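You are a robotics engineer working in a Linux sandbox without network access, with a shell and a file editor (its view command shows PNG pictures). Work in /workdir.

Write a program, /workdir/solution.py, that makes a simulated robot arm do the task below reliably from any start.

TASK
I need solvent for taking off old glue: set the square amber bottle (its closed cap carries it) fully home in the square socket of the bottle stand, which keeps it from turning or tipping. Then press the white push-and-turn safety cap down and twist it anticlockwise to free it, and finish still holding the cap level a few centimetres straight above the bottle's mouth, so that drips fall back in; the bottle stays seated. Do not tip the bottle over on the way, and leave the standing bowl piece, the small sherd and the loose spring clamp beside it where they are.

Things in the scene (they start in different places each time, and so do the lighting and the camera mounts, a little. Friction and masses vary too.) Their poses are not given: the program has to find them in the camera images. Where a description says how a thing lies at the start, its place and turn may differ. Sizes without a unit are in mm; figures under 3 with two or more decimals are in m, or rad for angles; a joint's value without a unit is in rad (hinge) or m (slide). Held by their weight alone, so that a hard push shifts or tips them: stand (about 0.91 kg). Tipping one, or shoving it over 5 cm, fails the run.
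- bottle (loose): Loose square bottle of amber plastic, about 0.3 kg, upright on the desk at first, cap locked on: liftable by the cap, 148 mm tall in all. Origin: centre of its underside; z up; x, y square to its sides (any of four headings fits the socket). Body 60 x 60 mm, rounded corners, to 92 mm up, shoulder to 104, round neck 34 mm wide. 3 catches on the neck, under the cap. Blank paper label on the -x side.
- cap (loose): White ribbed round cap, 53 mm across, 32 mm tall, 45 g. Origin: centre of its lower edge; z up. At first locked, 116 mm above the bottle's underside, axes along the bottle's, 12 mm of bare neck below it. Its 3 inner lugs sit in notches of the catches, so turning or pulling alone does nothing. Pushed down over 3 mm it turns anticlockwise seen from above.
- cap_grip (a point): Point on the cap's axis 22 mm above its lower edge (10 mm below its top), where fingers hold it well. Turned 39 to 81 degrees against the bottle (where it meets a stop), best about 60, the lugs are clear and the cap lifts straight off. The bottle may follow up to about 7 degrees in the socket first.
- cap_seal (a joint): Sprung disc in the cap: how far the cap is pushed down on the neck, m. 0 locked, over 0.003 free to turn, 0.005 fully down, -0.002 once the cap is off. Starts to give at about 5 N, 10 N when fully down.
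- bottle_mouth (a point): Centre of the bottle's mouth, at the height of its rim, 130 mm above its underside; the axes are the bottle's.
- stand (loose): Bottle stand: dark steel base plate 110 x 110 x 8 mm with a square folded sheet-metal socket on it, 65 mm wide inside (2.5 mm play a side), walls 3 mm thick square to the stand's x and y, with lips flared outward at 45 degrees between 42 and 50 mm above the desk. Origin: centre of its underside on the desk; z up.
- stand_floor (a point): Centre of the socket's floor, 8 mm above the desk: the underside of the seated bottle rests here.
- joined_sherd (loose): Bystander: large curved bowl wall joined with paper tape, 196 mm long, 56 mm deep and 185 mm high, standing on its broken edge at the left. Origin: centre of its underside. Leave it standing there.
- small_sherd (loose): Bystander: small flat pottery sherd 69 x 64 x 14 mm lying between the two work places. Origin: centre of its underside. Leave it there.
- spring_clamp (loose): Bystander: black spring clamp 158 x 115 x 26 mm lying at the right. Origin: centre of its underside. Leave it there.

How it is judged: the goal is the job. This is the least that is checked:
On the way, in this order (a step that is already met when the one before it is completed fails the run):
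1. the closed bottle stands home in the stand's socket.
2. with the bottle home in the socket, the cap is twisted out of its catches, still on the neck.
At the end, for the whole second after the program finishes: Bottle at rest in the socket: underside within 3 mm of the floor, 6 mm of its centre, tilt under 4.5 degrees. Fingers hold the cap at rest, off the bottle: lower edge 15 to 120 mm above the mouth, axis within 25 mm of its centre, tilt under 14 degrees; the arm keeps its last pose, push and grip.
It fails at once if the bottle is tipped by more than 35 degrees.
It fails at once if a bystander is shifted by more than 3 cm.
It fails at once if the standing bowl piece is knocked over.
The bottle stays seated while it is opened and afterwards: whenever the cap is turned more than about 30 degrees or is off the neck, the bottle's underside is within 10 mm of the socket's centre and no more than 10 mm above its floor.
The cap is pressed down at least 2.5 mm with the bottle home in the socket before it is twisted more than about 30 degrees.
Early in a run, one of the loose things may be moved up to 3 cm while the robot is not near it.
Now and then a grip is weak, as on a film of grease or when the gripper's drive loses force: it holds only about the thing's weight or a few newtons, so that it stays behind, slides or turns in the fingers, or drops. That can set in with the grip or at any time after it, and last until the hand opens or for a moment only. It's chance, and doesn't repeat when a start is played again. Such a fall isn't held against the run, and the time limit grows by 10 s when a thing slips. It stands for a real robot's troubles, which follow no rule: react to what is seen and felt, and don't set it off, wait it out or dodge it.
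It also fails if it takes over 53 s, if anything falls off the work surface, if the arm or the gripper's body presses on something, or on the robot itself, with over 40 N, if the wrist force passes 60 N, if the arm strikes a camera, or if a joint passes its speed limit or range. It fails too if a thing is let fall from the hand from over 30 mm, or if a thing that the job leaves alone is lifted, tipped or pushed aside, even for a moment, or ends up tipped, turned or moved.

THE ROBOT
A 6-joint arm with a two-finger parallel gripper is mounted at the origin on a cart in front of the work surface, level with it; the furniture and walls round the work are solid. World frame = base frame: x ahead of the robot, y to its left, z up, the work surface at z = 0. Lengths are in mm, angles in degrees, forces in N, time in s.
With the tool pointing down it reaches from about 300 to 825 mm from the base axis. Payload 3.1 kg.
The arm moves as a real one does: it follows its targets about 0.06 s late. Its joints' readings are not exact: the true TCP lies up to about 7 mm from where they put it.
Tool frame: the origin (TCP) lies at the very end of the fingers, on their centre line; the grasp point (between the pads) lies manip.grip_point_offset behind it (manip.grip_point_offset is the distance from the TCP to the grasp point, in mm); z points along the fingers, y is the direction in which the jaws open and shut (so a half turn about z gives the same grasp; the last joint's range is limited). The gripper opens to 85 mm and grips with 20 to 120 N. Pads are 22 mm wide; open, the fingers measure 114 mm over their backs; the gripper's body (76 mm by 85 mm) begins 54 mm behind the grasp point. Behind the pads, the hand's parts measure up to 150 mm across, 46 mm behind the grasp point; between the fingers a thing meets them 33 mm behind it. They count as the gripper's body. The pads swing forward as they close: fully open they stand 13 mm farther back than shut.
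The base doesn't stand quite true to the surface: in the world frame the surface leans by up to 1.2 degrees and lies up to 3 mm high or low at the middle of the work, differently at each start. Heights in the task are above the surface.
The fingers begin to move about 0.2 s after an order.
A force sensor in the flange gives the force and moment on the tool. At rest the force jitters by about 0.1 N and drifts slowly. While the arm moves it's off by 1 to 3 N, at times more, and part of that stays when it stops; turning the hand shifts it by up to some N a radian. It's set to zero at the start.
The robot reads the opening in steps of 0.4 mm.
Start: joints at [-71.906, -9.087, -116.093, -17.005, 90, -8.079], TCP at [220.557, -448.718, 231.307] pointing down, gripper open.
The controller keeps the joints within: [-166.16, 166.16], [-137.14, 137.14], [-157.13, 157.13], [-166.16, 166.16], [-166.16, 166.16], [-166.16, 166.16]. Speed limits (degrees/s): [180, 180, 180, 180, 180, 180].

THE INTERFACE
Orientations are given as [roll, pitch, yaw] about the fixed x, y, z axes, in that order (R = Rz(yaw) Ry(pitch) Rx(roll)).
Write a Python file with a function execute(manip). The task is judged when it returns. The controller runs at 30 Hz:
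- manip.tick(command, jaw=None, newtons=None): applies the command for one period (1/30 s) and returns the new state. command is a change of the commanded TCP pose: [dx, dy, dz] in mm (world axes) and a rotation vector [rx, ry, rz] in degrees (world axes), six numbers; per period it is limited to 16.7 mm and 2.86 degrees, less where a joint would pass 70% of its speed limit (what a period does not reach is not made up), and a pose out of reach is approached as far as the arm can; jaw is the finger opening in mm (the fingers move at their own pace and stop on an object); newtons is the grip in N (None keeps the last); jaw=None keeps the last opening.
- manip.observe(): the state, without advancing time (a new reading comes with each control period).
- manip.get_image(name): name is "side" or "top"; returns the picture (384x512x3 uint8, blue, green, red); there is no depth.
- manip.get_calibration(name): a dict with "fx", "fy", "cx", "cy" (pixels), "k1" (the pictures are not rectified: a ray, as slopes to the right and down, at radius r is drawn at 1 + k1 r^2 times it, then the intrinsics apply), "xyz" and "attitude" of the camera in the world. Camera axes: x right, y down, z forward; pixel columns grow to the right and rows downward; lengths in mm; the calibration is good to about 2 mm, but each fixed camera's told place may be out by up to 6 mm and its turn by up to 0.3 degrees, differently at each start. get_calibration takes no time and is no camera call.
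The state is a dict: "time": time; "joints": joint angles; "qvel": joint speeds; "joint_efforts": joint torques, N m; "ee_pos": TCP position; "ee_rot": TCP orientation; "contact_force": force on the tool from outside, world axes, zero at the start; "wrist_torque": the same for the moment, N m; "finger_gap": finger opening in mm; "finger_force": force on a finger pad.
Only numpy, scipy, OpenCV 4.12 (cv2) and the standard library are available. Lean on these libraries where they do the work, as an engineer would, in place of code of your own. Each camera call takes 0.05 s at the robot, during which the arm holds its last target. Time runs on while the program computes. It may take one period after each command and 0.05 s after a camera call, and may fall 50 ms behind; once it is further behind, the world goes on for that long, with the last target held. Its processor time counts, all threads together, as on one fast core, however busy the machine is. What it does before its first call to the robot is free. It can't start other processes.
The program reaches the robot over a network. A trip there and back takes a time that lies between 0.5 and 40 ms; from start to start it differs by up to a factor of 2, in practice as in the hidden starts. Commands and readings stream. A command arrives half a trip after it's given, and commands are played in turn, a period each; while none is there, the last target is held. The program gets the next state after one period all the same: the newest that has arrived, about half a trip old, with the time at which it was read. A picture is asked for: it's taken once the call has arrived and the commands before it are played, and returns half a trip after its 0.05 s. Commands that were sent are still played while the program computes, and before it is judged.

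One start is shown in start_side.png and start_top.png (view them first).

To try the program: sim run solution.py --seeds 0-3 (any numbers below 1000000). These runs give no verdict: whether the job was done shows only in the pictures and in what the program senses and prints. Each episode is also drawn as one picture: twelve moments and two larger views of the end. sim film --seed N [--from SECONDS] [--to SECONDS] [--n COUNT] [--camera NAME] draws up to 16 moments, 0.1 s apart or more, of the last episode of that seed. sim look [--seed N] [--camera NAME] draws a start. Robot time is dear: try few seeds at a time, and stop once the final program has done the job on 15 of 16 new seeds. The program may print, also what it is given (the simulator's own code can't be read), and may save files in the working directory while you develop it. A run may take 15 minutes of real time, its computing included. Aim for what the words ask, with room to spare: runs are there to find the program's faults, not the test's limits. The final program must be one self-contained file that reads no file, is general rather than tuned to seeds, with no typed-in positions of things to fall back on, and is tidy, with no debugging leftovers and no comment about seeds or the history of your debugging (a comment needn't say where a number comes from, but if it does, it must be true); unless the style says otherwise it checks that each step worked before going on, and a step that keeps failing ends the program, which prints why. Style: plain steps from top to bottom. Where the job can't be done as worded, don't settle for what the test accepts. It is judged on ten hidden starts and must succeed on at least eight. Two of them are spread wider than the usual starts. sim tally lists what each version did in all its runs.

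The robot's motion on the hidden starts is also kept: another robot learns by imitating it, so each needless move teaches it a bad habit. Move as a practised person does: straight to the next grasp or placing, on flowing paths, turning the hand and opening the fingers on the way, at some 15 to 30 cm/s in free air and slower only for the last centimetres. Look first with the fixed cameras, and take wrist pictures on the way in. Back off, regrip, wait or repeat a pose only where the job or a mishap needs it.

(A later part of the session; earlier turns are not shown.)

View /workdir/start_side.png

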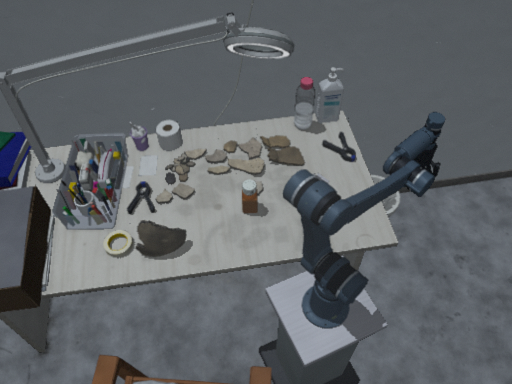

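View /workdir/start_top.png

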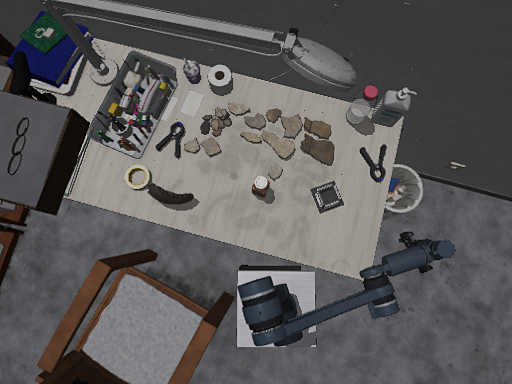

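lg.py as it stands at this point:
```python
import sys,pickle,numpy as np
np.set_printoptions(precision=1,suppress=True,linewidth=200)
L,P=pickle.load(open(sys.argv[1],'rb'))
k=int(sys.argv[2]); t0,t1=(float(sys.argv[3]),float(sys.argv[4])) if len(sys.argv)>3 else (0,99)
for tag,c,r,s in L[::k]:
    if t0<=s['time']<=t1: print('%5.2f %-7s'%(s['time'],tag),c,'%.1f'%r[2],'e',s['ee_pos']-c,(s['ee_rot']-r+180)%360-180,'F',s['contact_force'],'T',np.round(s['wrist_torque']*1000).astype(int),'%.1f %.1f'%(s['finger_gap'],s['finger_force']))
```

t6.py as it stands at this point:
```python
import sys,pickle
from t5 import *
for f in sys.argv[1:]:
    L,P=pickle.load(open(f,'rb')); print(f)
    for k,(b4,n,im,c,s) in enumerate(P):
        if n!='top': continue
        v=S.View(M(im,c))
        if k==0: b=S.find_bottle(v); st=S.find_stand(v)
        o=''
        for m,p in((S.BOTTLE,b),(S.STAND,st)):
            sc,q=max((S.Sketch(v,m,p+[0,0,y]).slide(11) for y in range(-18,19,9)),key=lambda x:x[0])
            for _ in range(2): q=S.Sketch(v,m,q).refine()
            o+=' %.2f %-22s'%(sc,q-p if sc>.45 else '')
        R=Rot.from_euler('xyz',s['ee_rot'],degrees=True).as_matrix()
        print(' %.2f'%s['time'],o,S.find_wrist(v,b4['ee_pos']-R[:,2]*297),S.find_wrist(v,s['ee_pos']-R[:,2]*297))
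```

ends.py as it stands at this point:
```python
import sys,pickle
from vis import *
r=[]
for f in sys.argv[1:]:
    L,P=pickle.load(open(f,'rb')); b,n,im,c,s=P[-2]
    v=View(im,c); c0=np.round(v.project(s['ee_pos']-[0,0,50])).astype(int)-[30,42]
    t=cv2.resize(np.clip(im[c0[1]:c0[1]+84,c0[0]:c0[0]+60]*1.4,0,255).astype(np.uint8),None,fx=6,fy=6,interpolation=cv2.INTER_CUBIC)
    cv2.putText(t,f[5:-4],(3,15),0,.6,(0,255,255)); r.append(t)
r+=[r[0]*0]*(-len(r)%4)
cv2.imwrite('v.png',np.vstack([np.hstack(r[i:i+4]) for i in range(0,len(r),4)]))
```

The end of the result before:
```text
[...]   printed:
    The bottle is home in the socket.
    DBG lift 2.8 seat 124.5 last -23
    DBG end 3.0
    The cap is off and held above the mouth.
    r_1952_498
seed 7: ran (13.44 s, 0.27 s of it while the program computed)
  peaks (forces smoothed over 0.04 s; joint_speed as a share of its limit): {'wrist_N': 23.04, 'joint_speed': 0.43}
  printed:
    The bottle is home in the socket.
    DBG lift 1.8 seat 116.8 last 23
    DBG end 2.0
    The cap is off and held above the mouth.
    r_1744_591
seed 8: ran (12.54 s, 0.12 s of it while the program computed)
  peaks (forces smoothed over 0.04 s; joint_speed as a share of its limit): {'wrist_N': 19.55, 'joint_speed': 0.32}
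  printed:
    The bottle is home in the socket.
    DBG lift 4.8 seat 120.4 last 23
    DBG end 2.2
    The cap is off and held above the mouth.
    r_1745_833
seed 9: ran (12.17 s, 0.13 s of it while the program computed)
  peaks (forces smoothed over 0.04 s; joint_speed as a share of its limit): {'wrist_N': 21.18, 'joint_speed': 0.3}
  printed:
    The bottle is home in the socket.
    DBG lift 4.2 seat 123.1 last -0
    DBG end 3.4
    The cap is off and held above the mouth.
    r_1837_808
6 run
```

```bash
cd /workdir; python3 lg.py data/r_1651_466.pkl 2 2.4 6.5; python3 lg.py data/r_1744_591.pkl 2 6.5 14; python3 t6.py data/r_*; python3 ends.py $(ls -tr data/r_*); ls pics | tail -8
```

View /workdir/v.png

```text
 2.46 85      [498.8 -10.  200. ] -63.8 e [-6.1 -8.2  1. ] [-0.1 -0.  -0.1] F [-1.4 -1.6  1.2] T [-54  42 -13] 84.8 0.0
 2.52 85      [505.7   1.  200. ] -63.8 e [ -6.6 -14.3   0.8] [-0.2 -0.2 -0.5] F [ 0.3 -5.  -0.4] T [-301   -9  -43] 84.8 0.0
 2.59 85      [512.6  12.  200. ] -63.8 e [ -6.6 -11.5   0.7] [-0.2 -0.2 -0.2] F [ 0.5 -0.7  1.5] T [-19 -26 -13] 84.8 0.0
 2.66 85      [519.6  23.  200. ] -63.8 e [-6.6 -8.6  0.6] [-0.2 -0.2  0.1] F [ 1.2 -0.   0.1] T [-50 -48 -63] 84.8 0.0
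 2.73 85      [526.5  34.  200. ] -63.8 e [-6.6 -8.4  0.5] [-0.1 -0.1  0.1] F [-0.4 -0.8  0.3] T [-102   24  -11] 84.8 0.0
 2.79 85      [533.4  45.  200. ] -63.8 e [-6.6 -8.7  0.5] [-0.2 -0.1  0.1] F [ 0.9 -0.5  0.8] T [-14  12 -15] 84.8 0.0
 2.86 85      [540.3  56.  200. ] -63.8 e [-6.6 -8.5  0.5] [-0.2 -0.1  0.1] F [-0.8 -0.3 -0.4] T [-36  14 -11] 84.8 0.0
 2.92 85      [546.3  65.5 199.1] -63.8 e [-5.8 -7.2  1.4] [-0.2 -0.1  0.1] F [ 2.4 -0.9  0.5] T [ 21 -72 -56] 84.8 0.0
 2.99 85      [550.4  72.  194.7] -63.8 e [-3.9 -3.5  4.8] [0.1 0.1 0.1] F [1.1 1.8 1.9] T [248 -52 -15] 84.8 0.0
 3.06 85      [554.   77.7 187.4] -63.8 e [-3.2 -3.   7.2] [0.1 0.1 0.1] F [ 0.9 -1.7  0.7] T [-101  -34  -42] 84.8 0.0
 3.12 85      [556.9  82.3 181.3] -63.8 e [-3.3 -2.1  5.4] [-0.   0.2  0.1] F [ 0.5 -1.5  0.6] T [  6 -36 -15] 84.8 0.0
 3.19 85      [558.6  85.  177.4] -63.8 e [-2.8 -0.9  2.8] [-0.1  0.2  0.1] F [ 0.7 -1.6  0.5] T [-51 -44 -37] 84.8 0.0
 3.32 85      [561.   87.9 171.3] -63.8 e [-1.5 -1.8  5.5] [ 0.1 -0.1  0. ] F [-0.7 -1.8  3.2] T [-58  19   4] 84.8 0.0
 3.38 85      [562.4  89.7 163.6] -63.8 e [ 0.1 -1.2  8.2] [ 0.2 -0.1  0. ] F [-0.2 -0.2  0.8] T [-16   8 -11] 84.8 0.0
 3.45 85      [562.9  90.3 155.7] -63.8 e [ 2.5  0.1 10.3] [ 0.4 -0.1  0. ] F [-0.7 -0.9  0.4] T [-21 -11 -14] 84.8 0.0
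 3.52 85      [562.9  90.4 147.7] -63.8 e [ 3.7  0.6 11.4] [ 0.5 -0.2  0. ] F [0.4 0.2 0.3] T [-19 -13  -4] 84.8 0.0
 3.58 85      [562.9  90.4 139.7] -63.8 e [ 3.6  0.6 10.9] [ 0.5 -0.1  0. ] F [ 0.3 -1.2  0.1] T [-37 -17 -32] 84.8 0.0
 3.65 85      [562.9  90.4 131.7] -63.8 e [ 3.7  0.6 10.9] [ 0.5 -0.1  0. ] F [ 0.   0.7 -1. ] T [-29   8 -15] 84.8 0.0
 3.72 85      [562.9  90.4 124.9] -63.8 e [3.7 0.6 9.7] [ 0.5 -0.1  0. ] F [ 0.9  0.2 -0.2] T [ -8 -22 -12] 84.8 0.0
 3.78 0       [562.9  90.4 120.3] -63.8 e [3.3 0.5 7.4] [ 0.4 -0.1  0. ] F [ 0.5 -1.3 -0.2] T [-43  11 -21] 84.8 0.0
 3.85 0       [562.9  90.4 117.8] -63.8 e [2.5 0.5 4.8] [ 0.3 -0.1  0. ] F [-0.1 -1.4 -0.5] T [-16  27   7] 84.8 0.0
 3.92 0       [562.9  90.4 117.3] -63.8 e [1.8 0.5 2.4] [ 0.2 -0.   0. ] F [ 0.4 -0.5 -0.8] T [-11 -13 -13] 84.8 0.0
 3.98 0       [562.9  90.4 117.3] -63.8 e [1.4 0.3 1.7] [ 0.2 -0.   0. ] F [ 0.1 -0.6  0.7] T [-6  4 -6] 77.3 0.0
 4.05 0       [562.9  90.4 117.3] -63.8 e [1.3 0.3 1.5] [ 0.2 -0.1  0. ] F [ 0.5 -0.7  1.1] T [ -2 -19 -17] 68.2 0.0
 4.12 0       [562.9  90.4 117.3] -63.8 e [ 0.9 -0.8  1.1] [ 0.  -0.3  0. ] F [-1.8 -0.5  1.9] T [-91 321 -35] 58.5 0.8
 4.18 0       [562.9  90.4 117.3] -63.8 e [ 1.1 -1.5  1.4] [ 0.  -0.4  0. ] F [-0.5 -0.9  4.7] T [-86 236 -16] 51.3 61.4
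 4.25 0       [562.9  90.4 117.3] -63.8 e [ 1.1 -1.5  1.4] [ 0.  -0.4  0. ] F [ 0.3 -0.3  3.3] T [-22  18  -6] 51.3 63.2
 4.37 0       [562.9  90.4 119.9] -63.8 e [ 1.1 -1.4 -1.3] [ 0.  -0.4  0. ] F [ 0.7 -0.5  2.5] T [ -11 -103  -21] 51.3 63.2
 4.43 0       [562.9  90.4 126.2] -63.8 e [-0.4 -1.5 -7.6] [-0.3 -0.3  0. ] F [ 3.  -0.2  1. ] T [  31 -327  -58] 52.0 32.5
 4.50 0       [562.9  90.4 135.9] -63.8 e [ -4.4  -1.2 -15.8] [-0.9  0.1  0. ] F [ 0.   0.3 -2.6] T [ 25 -59 -53] 53.1 3.6
 4.57 0       [562.9  90.4 148.8] -63.8 e [ -4.6  -0.9 -18.9] [-0.9  0.2  0. ] F [-0.1 -0.2 -0.7] T [-76  89 -29] 53.1 0.6
 4.63 0       [562.9  90.4 161.9] -63.8 e [ -3.7  -0.9 -18.1] [-0.8  0.1  0. ] F [ 1.8 -0.1 -0.8] T [-28 -52 -39] 52.0 0.0
 4.70 0       [561.8  87.9 172.2] -64.8 e [ -1.9   1.5 -14.6] [-0.6  0.   0.8] F [ 1.1 -0.4  0.7] T [-44 -66 -24] 43.0 0.0
 4.77 85      [561.4  87.1 178.9] -65.2 e [ -2.2   1.9 -11. ] [-0.5  0.   0.4] F [-0.7 -0.2  0.5] T [-39 -12 -34] 32.5 0.0
 4.83 85      [561.4  87.1 182. ] -65.2 e [-2.5  1.7 -8.1] [-0.5  0.   0.3] F [-0.  -0.1 -0.3] T [-36 -12 -34] 22.0 0.0
 4.90 85      [561.4  87.1 182.2] -65.2 e [-2.1  1.9 -5. ] [-0.4  0.1  0.2] F [ 0.2  0.2 -0.2] T [-61 -10 -27] 11.2 0.0
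 4.97 85      [561.4  87.1 182.2] -65.2 e [-1.9  1.6 -4.2] [-0.4  0.1  0.2] F [-0.2  0.2 -0.2] T [ 5 -8  9] 19.5 0.0
 5.03 85      [561.4  87.1 182.2] -65.2 e [-1.7  1.2 -3.6] [-0.3  0.1  0.1] F [ 0.4  0.7 -0.1] T [ 33 -22   0] 29.2 0.0
 5.10 85      [561.4  87.1 182.2] -65.2 e [-1.2  0.8 -2.7] [-0.2  0.1  0.1] F [ 0.6  1.  -0. ] T [  6 -28 -17] 39.3 0.0
 5.17 85      [561.4  87.1 182.2] -65.2 e [-0.8  0.5 -1.9] [-0.2  0.   0.1] F [ 0.8 -0.1  0.6] T [  6 -30 -20] 49.5 0.0
 5.23 85      [561.4  87.1 182.2] -65.2 e [-0.5  0.3 -1.3] [-0.1  0.   0. ] F [ 0.5 -0.2  0.5] T [ 19 -35 -10] 59.2 0.0
 5.30 85      [561.4  87.1 182.2] -65.2 e [-0.4  0.1 -0.9] [-0.1  0.   0. ] F [ 0.8 -0.2 -0.2] T [  2 -34 -14] 68.6 0.0
 5.37 85      [561.4  87.1 182.2] -65.2 e [-0.2  0.1 -0.6] [-0.1  0.   0. ] F [ 0.8 -0.3 -0.1] T [  3 -56 -52] 77.6 0.0
 5.43 85      [561.4  87.1 184.9] -65.2 e [-0.4 -0.  -2.9] [-0.1  0.  -0. ] F [ 1.  -0.5 -0.9] T [-36 -44 -51] 84.8 0.0
 5.50 85      [561.4  87.1 191.1] -65.2 e [-0.8 -0.1 -6.3] [-0.2  0.1 -0. ] F [ 0.8 -0.8 -1.5] T [-92 -47 -70] 84.8 0.0
 5.57 85      [561.4  87.1 200.9] -65.2 e [-0.7 -0.1 -8.8] [-0.2  0.1 -0. ] F [ 1.3 -1.  -1.8] T [-62 -16 -33] 84.8 0.0
 5.63 85      [561.4  86.3 209.7] -65.2 e [-0.1  0.8 -7. ] [-0.  0. -0.] F [-0.3 -0.9 -0.3] T [-47   1 -24] 84.8 0.0
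 5.70 85      [561.1  81.8 216.2] -65.2 e [ 0.7  4.4 -3.8] [ 0.2  0.1 -0.2] F [ 1.7 -0.   0.8] T [  6 -86 -73] 84.8 0.0
 5.77 85      [560.6  73.8 221. ] -65.2 e [ 0.8  7.2 -2.4] [ 0.2  0.1 -0.1] F [0.4 1.  0.8] T [ 25 -10 -14] 84.8 0.0
 5.83 85      [559.8  62.3 223.8] -65.2 e [ 0.8  9.8 -1.3] [ 0.2  0.1 -0.1] F [0.  0.2 1.9] T [ 48  -4 -11] 84.8 0.0
 5.90 85      [558.8  47.2 224.9] -65.2 e [ 1.5 12.3  0.6] [ 0.2  0.1 -0.1] F [-0.   0.5  0.6] T [ 49 -29 -14] 84.8 0.0
 5.97 85      [557.7  29.  225. ] -65.2 e [ 3.6 14.3  4.5] [ 0.5 -0.1 -0.1] F [-0.3 -0.   1.7] T [ 60 -80 -21] 84.8 0.0
 6.03 85      [556.5  10.4 225. ] -65.2 e [ 4.3 14.3  5.6] [ 0.6 -0.2 -0.1] F [ 1.1 -0.7 -0.1] T [-11 -47 -52] 84.8 0.0
 6.10 85      [555.3  -8.2 225. ] -65.2 e [ 4.2 14.   5.3] [ 0.6 -0.2 -0.2] F [-0.6  0.2 -0.1] T [-8 36 10] 84.8 0.0
 6.17 85      [554.1 -26.8 225. ] -65.2 e [ 4.2 13.8  5.3] [ 0.5 -0.2 -0.2] F [0.8 0.2 0.3] T [-3  2 -4] 84.8 0.0
 6.23 85      [552.9 -45.5 225. ] -65.2 e [ 4.2 13.6  5.3] [ 0.5 -0.2 -0.2] F [ 0.1  0.  -0.4] T [-16 -50 -52] 84.8 0.0
 6.30 85      [551.7 -64.1 225. ] -65.2 e [ 3.9 13.5  5.2] [ 0.5 -0.2 -0.2] F [-1.2  0.1 -0.7] T [-21  -7 -17] 84.8 0.0
 6.37 85      [550.5 -82.7 225. ] -65.2 e [ 3.1 13.6  5.3] [ 0.5 -0.2 -0.2] F [ 1.2  0.2 -0.9] T [  4 -42 -16] 84.8 0.0
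 6.43 85      [ 549.4 -100.2  225. ] -65.2 e [ 1.8 12.8  5. ] [ 0.5 -0.2 -0.2] F [ 0.2 -0.1 -0.4] T [27 39  7] 84.8 0.0
 6.50 85      [ 548.4 -115.2  225. ] -65.2 e [ 0.8 11.1  4. ] [ 0.4 -0.2 -0.2] F [ 2.5 -1.1 -0.7] T [ -3 -81 -36] 84.8 0.0
 6.56 0       [ 402.8 -107.1  196. ] -42.8 e [ 3.4 11.4 -1.5] [0.1 0.2 0. ] F [-1.5  2.  -2.9] T [21 95 10] 51.3 63.6
 6.62 0       [ 399.2 -119.6  196. ] -42.8 e [ 3.5 11.7 -1.4] [0.1 0.2 0.1] F [ 0.5 -0.1 -2.4] T [19 17 24] 51.3 63.6
 6.69 0       [ 395.5 -132.   196. ] -42.8 e [ 3.6 11.9 -1.4] [0.1 0.2 0.1] F [-0.5  1.9 -4.4] T [72 -2 38] 51.3 63.6
 6.76 0       [ 391.9 -144.5  196. ] -42.8 e [ 3.3 12.  -1.4] [0.1 0.1 0.1] F [-0.7 -0.5 -3.6] T [ 2 -8  7] 51.3 63.6
 6.83 0       [ 388.2 -157.   196. ] -42.8 e [ 2.7 12.4 -1.5] [0.1 0.2 0.1] F [-1.2  0.3 -2.9] T [36 36 11] 51.3 63.6
 6.89 0       [ 384.7 -169.1  196. ] -42.8 e [ 1.5 12.8 -3. ] [0.1 0.4 0.1] F [-0.6  1.1 -4. ] T [-4 33  9] 51.3 63.6
 6.96 0       [ 381.8 -179.   196. ] -42.8 e [-0.3 11.9 -5.1] [0.  0.6 0. ] F [-2.8 -0.1 -3.2] T [-34  48  -2] 51.3 63.6
 7.03 0       [ 379.6 -186.8  196. ] -42.8 e [-1.8  9.9 -6.1] [ 0.   0.8 -0.1] F [-1.6  1.5 -3.3] T [-15  64  31] 51.3 63.6
 7.09 0       [ 377.9 -192.4  193.4] -42.8 e [-2.2  6.2 -2.9] [ 0.   0.6 -0.3] F [-1.7  1.1 -3.2] T [ 0 59 27] 51.3 63.6
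 7.16 0       [ 376.9 -196.   191.5] -42.8 e [-2.7  2.3 -1.7] [-0.4  0.4 -0.3] F [-2.4  0.  -3.5] T [-357  249    7] 51.3 63.6
 7.28 0       [ 377.  -198.1  189.9] -42.8 e [-3.   0.6 -1.1] [-0.3  0.3 -0.2] F [-1.6  1.5 -2.6] T [ -4 173  27] 51.3 63.7
 7.34 0       [ 377.7 -199.6  186.2] -42.8 e [-1.6  1.4  1.5] [-0.3  0.1  0. ] F [-0.6  1.4 -3.1] T [-34   3  32] 51.3 63.7
 7.41 0       [ 377.8 -200.   182.5] -42.8 e [0.8 0.9 3.9] [-0.1 -0.1  0.2] F [-2.   1.6 -3.4] T [79 32 19] 51.3 63.6
 7.47 0       [ 377.8 -200.   178.8] -42.8 e [3.  0.1 6.7] [ 0.1 -0.4  0.2] F [-0.4  1.4 -2. ] T [ -7 -98  40] 51.3 63.7
 7.54 0       [ 377.8 -200.   175.2] -42.8 e [2.7 0.5 5.8] [ 0.2 -0.3  0.1] F [-1.8  0.7 -3. ] T [52 36 17] 51.3 63.7
 7.61 0       [ 377.8 -200.   171.5] -42.8 e [2.  0.7 4.6] [ 0.2 -0.2  0.1] F [-0.6  1.8 -3. ] T [78 43 24] 51.3 63.7
 7.67 0       [ 377.8 -200.   167.8] -42.8 e [1.7 0.7 4.1] [ 0.2 -0.1  0.1] F [-0.2  2.  -3.1] T [63  2  8] 51.3 63.7
 7.74 0       [ 377.8 -200.   164.2] -42.8 e [1.3 0.6 3.7] [ 0.2 -0.1  0.1] F [-0.6  1.6 -4. ] T [41 19 11] 51.3 63.7
 7.81 0       [ 377.8 -200.   160.5] -42.8 e [1.  0.6 3.4] [ 0.2 -0.   0. ] F [-0.2  1.7 -2.6] T [56 -4  8] 51.3 63.7
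 7.88 0       [ 377.8 -200.   156.8] -42.8 e [0.7 0.4 3.2] [ 0.1 -0.   0. ] F [-0.7  1.1 -2.2] T [17 21 21] 51.3 63.7
 7.94 0       [ 377.8 -200.   153.2] -42.8 e [0.5 0.2 3. ] [ 0.1 -0.   0. ] F [-1.3  1.6 -2. ] T [ -7  88 -19] 51.3 63.8
 8.01 0       [ 377.8 -200.   149.5] -42.8 e [-0.5 -1.5  3.3] [-0.3 -0.1 -0. ] F [-1.8  0.4 -1.8] T [-73 266  -5] 51.3 63.7
 8.07 0       [ 377.8 -200.   145.8] -42.8 e [-0.9 -1.2  2.6] [-0.3 -0.  -0. ] F [-1.2  1.4 -3.7] T [-26 117  12] 51.3 63.6
 8.14 0       [ 377.8 -200.   142.2] -42.8 e [-0.9 -1.3  2.7] [-0.3 -0.  -0. ] F [-1.8  1.1 -3.4] T [-11 144  -7] 51.3 63.6
 8.21 0       [ 377.8 -200.   138.5] -42.8 e [-0.8 -1.1  2.7] [-0.3 -0.  -0. ] F [-2.   0.2 -3.5] T [-125  232  -22] 51.3 63.6
 8.28 0       [ 377.6 -200.2  134.8] -42.8 e [-0.6 -0.9  2.7] [-0.2 -0.  -0.1] F [-1.7 -0.1 -3.8] T [-183  314  -15] 51.3 63.7
 8.34 0       [ 377.4 -200.4  131.2] -42.8 e [-0.3 -0.6  2.7] [-0.2 -0.  -0. ] F [-1.1 -0.  -3.1] T [-198  301   -6] 51.3 63.7
 8.41 0       [ 377.1 -200.7  127.5] -42.8 e [-0.2 -0.5  2.7] [-0.1 -0.  -0. ] F [-2.6  1.2 -3. ] T [-134  257  -14] 51.3 63.6
 8.47 0       [ 377.  -200.8  123.8] -42.8 e [-0.2 -0.4  2.7] [-0.1 -0.  -0. ] F [-2.1  0.6 -2.9] T [-128  248  -10] 51.3 63.6
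 8.54 0       [ 376.8 -201.   120.2] -42.8 e [-0.1 -0.2  2.7] [-0.1 -0.  -0. ] F [-2.3  0.7 -2.5] T [-125  232  -22] 51.3 63.6
 8.61 0       [ 376.6 -201.1  116.5] -42.8 e [ 0.1 -0.3  2.9] [-0. -0. -0.] F [-2.5  0.7  2.8] T [ 26 245   1] 51.3 64.4
 8.68 0       [ 376.5 -201.1  113.9] -42.8 e [ 1.7 -1.1  4.1] [ 0.1 -0.4  0. ] F [-3.4  2.5  7.6] T [384 454 -18] 51.3 64.6
 8.74 0       [ 376.1 -200.8  112.8] -42.8 e [ 1.7 -1.2  3.1] [ 0.  -0.3  0. ] F [-2.6  1.7  7.6] T [248 352  14] 51.3 64.8
 8.81 0       [ 375.8 -200.6  111.7] -42.8 e [ 2.2 -1.5  3.7] [ 0.1 -0.5  0. ] F [-3.1  2.4  9. ] T [356 422  28] 51.3 64.9
 8.88 0       [ 375.4 -200.3  110.6] -42.8 e [ 2.4 -1.8  4. ] [ 0.1 -0.5  0. ] F [-2.2  1.   9.4] T [162 294   5] 51.3 65.0
 8.94 0       [ 375.2 -200.2  109.6] -42.8 e [ 2.8 -1.9  4.7] [ 0.1 -0.6  0. ] F [-3.9  2.3 12.9] T [416 489  24] 51.3 65.3
 9.01 0       [ 374.6 -199.7  108.8] -42.8 e [ 3.7 -2.5  5.5] [ 0.1 -0.8  0. ] F [-5.5  4.6 18.8] T [755 854  17] 51.3 65.8
 9.07 0       [ 374.1 -199.3  108.8] -41.8 e [ 4.2 -2.9  5.4] [ 0.1 -0.9 -0.7] F [-5.5  4.8 21.8] T [754 828 -20] 51.6 66.2
 9.14 0       [ 373.6 -198.8  108.8] -39.5 e [ 4.7 -3.2  5.4] [ 0.1 -0.9 -1.9] F [-3.3  2.4 22.4] T [461 452 -71] 51.6 66.3
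 9.21 0       [ 373.3 -198.6  108.8] -36.0 e [ 4.8 -3.   5.4] [ 0.2 -0.9 -2.7] F [-0.3 -0.4 18.7] T [ -20 -133  -34] 51.3 66.0
 9.28 0       [ 373.4 -198.6  108.8] -32.3 e [ 4.8 -2.8  5.4] [ 0.2 -0.9 -2.9] F [-1.8  0.  19.2] T [ 78   5 -25] 51.3 66.0
 9.34 0       [ 373.4 -198.6  108.8] -28.7 e [ 4.9 -2.7  5.4] [ 0.1 -1.  -3. ] F [-1.9  0.6 20.6] T [163 117 -19] 51.3 66.0
 9.41 0       [ 373.4 -198.6  108.8] -25.0 e [ 4.9 -2.6  5.4] [ 0.1 -1.  -3. ] F [-3.2  1.5 21.5] T [178 111  -6] 51.3 66.1
 9.47 0       [ 373.4 -198.6  108.8] -21.3 e [ 5.  -2.5  5.5] [ 0.1 -1.  -3. ] F [-3.4  0.8 20.6] T [131  86 -15] 51.3 66.1
 9.54 0       [ 373.4 -198.6  108.8] -17.7 e [ 5.1 -2.4  5.5] [ 0. -1. -3.] F [-2.7  2.1 20.7] T [168 122  -5] 51.3 66.1
 9.61 0       [ 373.3 -198.6  108.8] -14.0 e [ 5.1 -2.4  5.5] [-0. -1. -3.] F [-4.3  3.2 22.4] T [245 188  -5] 51.3 66.2
 9.68 0       [ 373.3 -198.5  108.8] -10.3 e [ 5.2 -2.5  5.5] [-0.1 -1.  -3. ] F [-4.3  1.8 22.3] T [224 254 -29] 51.3 66.2
 9.74 0       [ 373.2 -198.4  108.8] -6.7 e [ 5.3 -2.6  5.4] [-0.2 -1.  -3. ] F [-4.5  0.9 20. ] T [156 179   3] 51.3 66.1
 9.81 0       [ 373.2 -198.4  108.8] -3.0 e [ 5.3 -2.4  5.4] [-0.2 -1.  -3. ] F [-3.7  0.4 20.4] T [103  66  -5] 51.3 66.1
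 9.88 0       [ 373.2 -198.4  108.8] 0.7 e [ 5.4 -2.2  5.4] [-0.2 -1.  -3. ] F [-3.7  1.6 21.4] T [205 192   8] 51.3 66.1
 9.94 0       [ 373.1 -198.3  108.8] 4.3 e [ 5.4 -2.2  5.4] [-0.3 -1.  -3. ] F [-4.8  1.7 22.2] T [338 319  -7] 51.3 66.2
10.01 0       [ 373.  -198.2  108.8] 8.0 e [ 5.4 -2.3  5.4] [-0.4 -1.  -3. ] F [-4.9  3.2 21.9] T [293 289   2] 51.3 66.2
10.07 0       [ 372.9 -198.1  108.8] 11.7 e [ 5.5 -2.3  5.5] [-0.4 -1.  -3. ] F [-5.6  1.4 20. ] T [174 171  19] 51.3 66.1
10.14 0       [ 372.9 -198.1  108.8] 15.3 e [ 5.5 -2.2  5.5] [-0.5 -1.  -3. ] F [-5.   1.9 19.8] T [207 126  38] 51.3 66.1
10.21 0       [ 372.9 -198.   108.8] 18.4 e [ 5.5 -2.2  5.5] [-0.5 -0.9 -2.6] F [-5.7  1.9 19.8] T [275 150  32] 51.3 66.1
10.28 0       [ 372.8 -197.9  108.8] 20.7 e [ 5.5 -2.3  5.5] [-0.6 -0.9 -2. ] F [-5.2  2.  20.5] T [305 151  38] 51.3 66.1
10.34 0       [ 372.8 -197.8  108.8] 22.2 e [ 5.5 -2.3  5.5] [-0.6 -0.9 -1.4] F [-5.5  1.1 19.8] T [242 112  27] 51.3 66.1
10.41 0       [ 372.8 -197.8  108.8] 23.0 e [ 5.4 -2.4  5.5] [-0.6 -0.9 -0.9] F [-5.5  1.2 20.5] T [206  72  18] 51.3 66.1
10.47 0       [ 372.8 -197.7  110.5] 23.0 e [ 5.3 -2.3  4. ] [-0.6 -0.9 -0.3] F [-3.3  0.7 14.2] T [ -20 -272   29] 51.3 65.5
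10.54 0       [ 372.9 -197.8  112.2] 23.0 e [ 4.3 -1.7  2.3] [-0.5 -0.8 -0.3] F [-4.  -0.2 12.4] T [-149 -170   43] 51.3 65.2
10.61 0       [ 373.  -197.8  113.8] 23.0 e [ 3.1 -0.9  0.7] [-0.3 -0.7 -0.3] F [-3.6 -0.5 11.2] T [-193 -163   38] 51.3 65.1
10.68 0       [ 373.  -197.9  115.5] 23.0 e [ 1.9 -0.3 -1. ] [-0.1 -0.6 -0.3] F [-3.6 -0.3 10.1] T [-222 -177   30] 51.3 65.0
10.74 0       [ 373.1 -198.   117.2] 23.0 e [ 1.1 -0.1 -1.9] [-0.  -0.5 -0.3] F [-4.  -0.4  8.7] T [-192 -188   33] 51.3 64.9
10.81 0       [ 373.2 -198.1  118.8] 23.0 e [ 0.8  0.  -2.3] [ 0.  -0.5 -0.4] F [-4.4 -0.3  7.9] T [-202 -170   68] 51.3 64.8
10.88 0       [ 373.3 -198.2  120.5] 23.0 e [ 0.5  0.3 -2.8] [ 0.1 -0.4 -0.4] F [-4.1 -0.3  6.3] T [-234 -148   49] 51.3 64.7
10.94 0       [ 373.4 -198.3  122.2] 23.0 e [ 0.1  0.6 -3.5] [ 0.2 -0.4 -0.3] F [-4.1  0.9  5.4] T [-30 -34  61] 51.3 64.5
11.01 0       [ 373.4 -198.3  123.8] 23.0 e [-0.1  0.8 -4. ] [ 0.2 -0.3 -0.3] F [-3.5  1.9  3.9] T [ -3 -51  73] 51.3 64.4
11.07 0       [ 373.4 -198.3  125.5] 23.0 e [-0.5  1.1 -4.4] [ 0.3 -0.3 -0.3] F [-4.1  1.7  2.5] T [-22 -10  53] 51.3 64.3
11.14 0       [ 373.4 -198.3  127.2] 23.0 e [-1.   1.5 -5. ] [ 0.5 -0.2 -0.3] F [-4.7  1.3 -1.9] T [-69  90  71] 51.3 63.9
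11.21 0       [ 373.4 -198.3  129.7] 23.0 e [-1.4  1.3 -5.7] [ 0.5 -0.1 -0.2] F [-5.5  1.7 -0.9] T [ 28 128  61] 51.3 63.9
11.28 0       [ 373.4 -198.3  135.8] 23.0 e [-1.5  1.  -8. ] [ 0.4 -0.  -0.2] F [-5.1  1.2 -1.2] T [ 13 128  68] 51.3 63.9
11.34 0       [ 373.4 -198.3  143.8] 23.0 e [-1.2  0.7 -8.7] [ 0.4 -0.  -0.2] F [-4.4  1.1 -0.8] T [ 16 106  65] 51.3 63.9
11.41 0       [ 373.4 -198.3  151.8] 23.0 e [-0.7  0.4 -8.1] [ 0.3 -0.1 -0.2] F [-5.8  0.7 -1.4] T [ -5 137  78] 51.3 63.9
11.47 0       [ 373.4 -198.3  159.8] 23.0 e [-0.6  0.3 -7.8] [ 0.2 -0.1 -0.2] F [-5.   1.4 -0.4] T [ 26 131  58] 51.3 63.9
11.54 0       [ 373.4 -198.3  167.2] 23.0 e [-0.5  0.2 -7.2] [ 0.2 -0.1 -0.2] F [-5.8  1.  -0.6] T [  8 116  65] 51.3 63.9
11.61 0       [ 373.4 -198.3  172.4] 23.0 e [-0.2  0.  -5.1] [ 0.1 -0.2 -0.2] F [-4.7  0.4  0.7] T [ 16 119  55] 51.3 63.9
11.68 0       [ 373.4 -198.3  175.4] 23.0 e [-0.2  0.  -3.3] [ 0.1 -0.2 -0.2] F [-5.   1.3 -0.3] T [ 18 120  50] 51.3 63.9
11.74 0       [ 373.4 -198.3  176.6] 23.0 e [-0.3 -0.1 -1.8] [ 0.1 -0.1 -0.2] F [-5.3  0.8 -0.1] T [ 35 116  52] 51.3 63.9
11.81 0       [ 373.4 -198.3  176.6] 23.0 e [-0.4 -0.2 -0.8] [ 0.1 -0.1 -0.1] F [-5.1  1.7 -0.5] T [ 52 114  84] 51.3 63.9
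11.88 0       [ 373.4 -198.3  176.6] 23.0 e [-0.6 -0.2 -1. ] [ 0.1 -0.  -0.1] F [-5.4  2.  -1.1] T [ 45 116  77] 51.3 63.9
11.94 0       [ 373.4 -198.3  176.6] 23.0 e [-0.6 -0.3 -0.9] [ 0.1 -0.  -0.1] F [-5.3  1.5 -1. ] T [ 20 132  69] 51.3 63.9
12.01 0       [ 373.4 -198.3  176.6] 23.0 e [-0.4 -0.1 -0.7] [ 0.1 -0.  -0.1] F [-4.8  1.7 -1.1] T [ 24 104  85] 51.3 63.9
data/r_1651_466.pkl
 0.05  0.86 [0.1 0.  0.3]          0.92 [-0. -0.  0.]          [-5.  3.] [-5.  3.]
 2.39  0.81 [-0.5 -0.   0.9]       0.92 [-0.   0.1  0. ]       [-4. -3.] [-7.5 -8.5]
 3.25  0.16                        0.92 [-0. -0.  0.]          [-3.5 -4. ] [-3.5 -5.5]
 4.30  0.18                        0.93 [-25.7  11.6   0. ]    [-2.5 -4.5] [-2.5 -4.5]
 6.98  0.85 [-0.8  2.2  3.7]       0.54 [-26.   11.9   0.4]    [-5.5 -2. ] [-5.5 -2. ]
 7.78  0.77 [-1.1  1.5  3.2]       0.93 [-25.7  11.6  -0. ]    [-4.5 -3. ] [-4.5 -9. ]
 8.67  0.13                        0.93 [-25.7  11.6  -0. ]    [-4. -4.] [-2.  -5.5]
 9.72  0.17                        0.93 [-25.7  11.6   0. ]    [-2.5 -4.5] [-2.5 -4.5]
 11.21  0.25                        0.92 [-25.7  11.6  -0. ]    [-5.  -1.5] [-1.5  5. ]
 12.19  0.25                        0.45                        [-5.5  0.5] [-5.  2.]
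 17.16  0.25                        0.43                        [-5.5  0.5] [-5.5  0.5]
data/r_1744_591.pkl
 0.05  0.91 [ 0.  0. -0.]          0.92 [-0. -0.  0.]          [-1.  1.] [-1.  1.]
 2.68  0.91 [ 0.  -0.1 -0.7]       0.92 [ 0. -0. -0.]          [ 0.  -1.5] [-2.5 -8. ]
 3.54  0.18                        0.91 [-13.8  -7.3  -0.2]    [ 0.5 -2.5] [ 0.5 -4. ]
 4.59  0.19                        0.91 [-13.8  -7.3  -0.2]    [ 1.  -2.5] [ 1.  -2.5]
 6.26  0.32                        0.87 [-13.8  -7.4  -0.2]    [-1.5 -3. ] [1. 4.]
 7.24  0.32                        0.41                        [-1. -1.] [-1.   0.5]
 12.14  0.32                        0.41                        [-1. -1.] [-1. -1.]
data/r_1745_833.pkl
 0.05  0.90 [-0.  -0.  -0.1]       0.93 [-0.  0. -0.]          [-3.5 -1.5] [-3.5 -1.5]
 0.96  0.89 [-0.1  0.  -0.2]       0.93 [-0.  0. -0.]          [-5.5 -3.5] [-10.5  -6. ]
 1.82  0.40                        0.91 [15.6  2.7 -0.4]       [-4.5 -4. ] [-5.5 -6. ]
 2.87  0.26                        0.91 [15.6  2.7 -0.3]       [-4. -4.] [-4. -4.]
 5.18  0.17                        0.86 [15.6  2.6 -0.4]       [-1. -6.] [ -2.5 -12. ]
 6.13  0.16                        0.40                        [-0.5 -6.5] [ 0.5 -8. ]
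 11.24  0.17                        0.33                        [ 0.5 -6.5] [ 0.5 -6.5]
data/r_1837_808.pkl
 0.05  0.85 [-0.  -0.   0.1]       0.92 [ 0.  0. -0.]          [3.5 4. ] [3.5 4. ]
 2.17  0.85 [-0.   0.   0.1]       0.66 [18.4  7.8 -0.1]       [5.  0.5] [ 3. -6.]
 3.05  0.18                        0.86 [18.4  7.8 -0.1]       [ 6.  -0.5] [ 6.5 -2. ]
 4.13  0.30                        0.86 [18.4  7.8 -0.1]       [ 7.  -0.5] [ 7.  -0.5]
 5.03  0.25                        0.86 [18.4  7.8 -0.1]       [ 6.  -1.5] [3.5 5. ]
 6.01  0.32                        0.43                        [4. 0.] [4. 1.]
 10.88  0.33                        0.38                        [ 4.5 -0.5] [ 4.5 -0.5]
data/r_1952_498.pkl
 0.05  0.88 [ 0.1 -0.1 -0.3]       0.94 [ 0.   0.1 -0. ]       [-1.5 -2. ] [-1.5 -2. ]
 1.42  0.88 [0.1 0.  0. ]          0.94 [ 0.   0.1 -0. ]       [-1. -3.] [-5.5 -6.5]
 2.27  0.29                        0.94 [-0. -0. -0.]          [-1.5 -3.5] [-1.5 -5.5]
 3.33  0.21                        0.90 [23.4 -2.7 -0.3]       [-0.5 -4. ] [-0.5 -4. ]
 4.71  0.28                        0.90 [23.4 -2.7 -0.2]       [ 0.  -2.5] [  0. -10.]
 5.69  0.26                        0.53 [23.2 -2.5 -0.1]       [-0.5 -4. ] [ 0.  -5.5]
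 10.62  0.27                        0.50 [22.9 -2.6 -0.6]       [ 0.5 -4. ] [ 0. -4.]
data/r_2086_795.pkl
 0.05  0.90 [ 0.   0.  -0.3]       0.93 [-0.1 -0.1  0. ]       [-10.5   6.5] [-10.5   6.5]
 1.16  0.91 [-0.2 -0.   0.7]       0.93 [-0.  0.  0.]          [-10.5   3.5] [-14.   -0.5]
 2.04  0.35                        0.93 [-0.1 -0.   0. ]       [-10.    1.5] [-10.5   0. ]
 3.12  0.26                        0.90 [17.5 -8.9  0.2]       [-10.   1.] [-10.   1.]
 4.38  0.31                        0.90 [17.5 -8.9  0.2]       [-8.5  0. ] [-11.  -6.]
 5.33  0.31                        0.51 [18.6 -9.6  0.8]       [-8. -2.] [-8.5 -4. ]
 10.33  0.31                        0.42                        [-7.5 -2.5] [-8.  -2.5]
look_37.png
look_38.png
look_4.png
look_5.png
look_6.png
look_7.png
look_8.png
look_9.png
```

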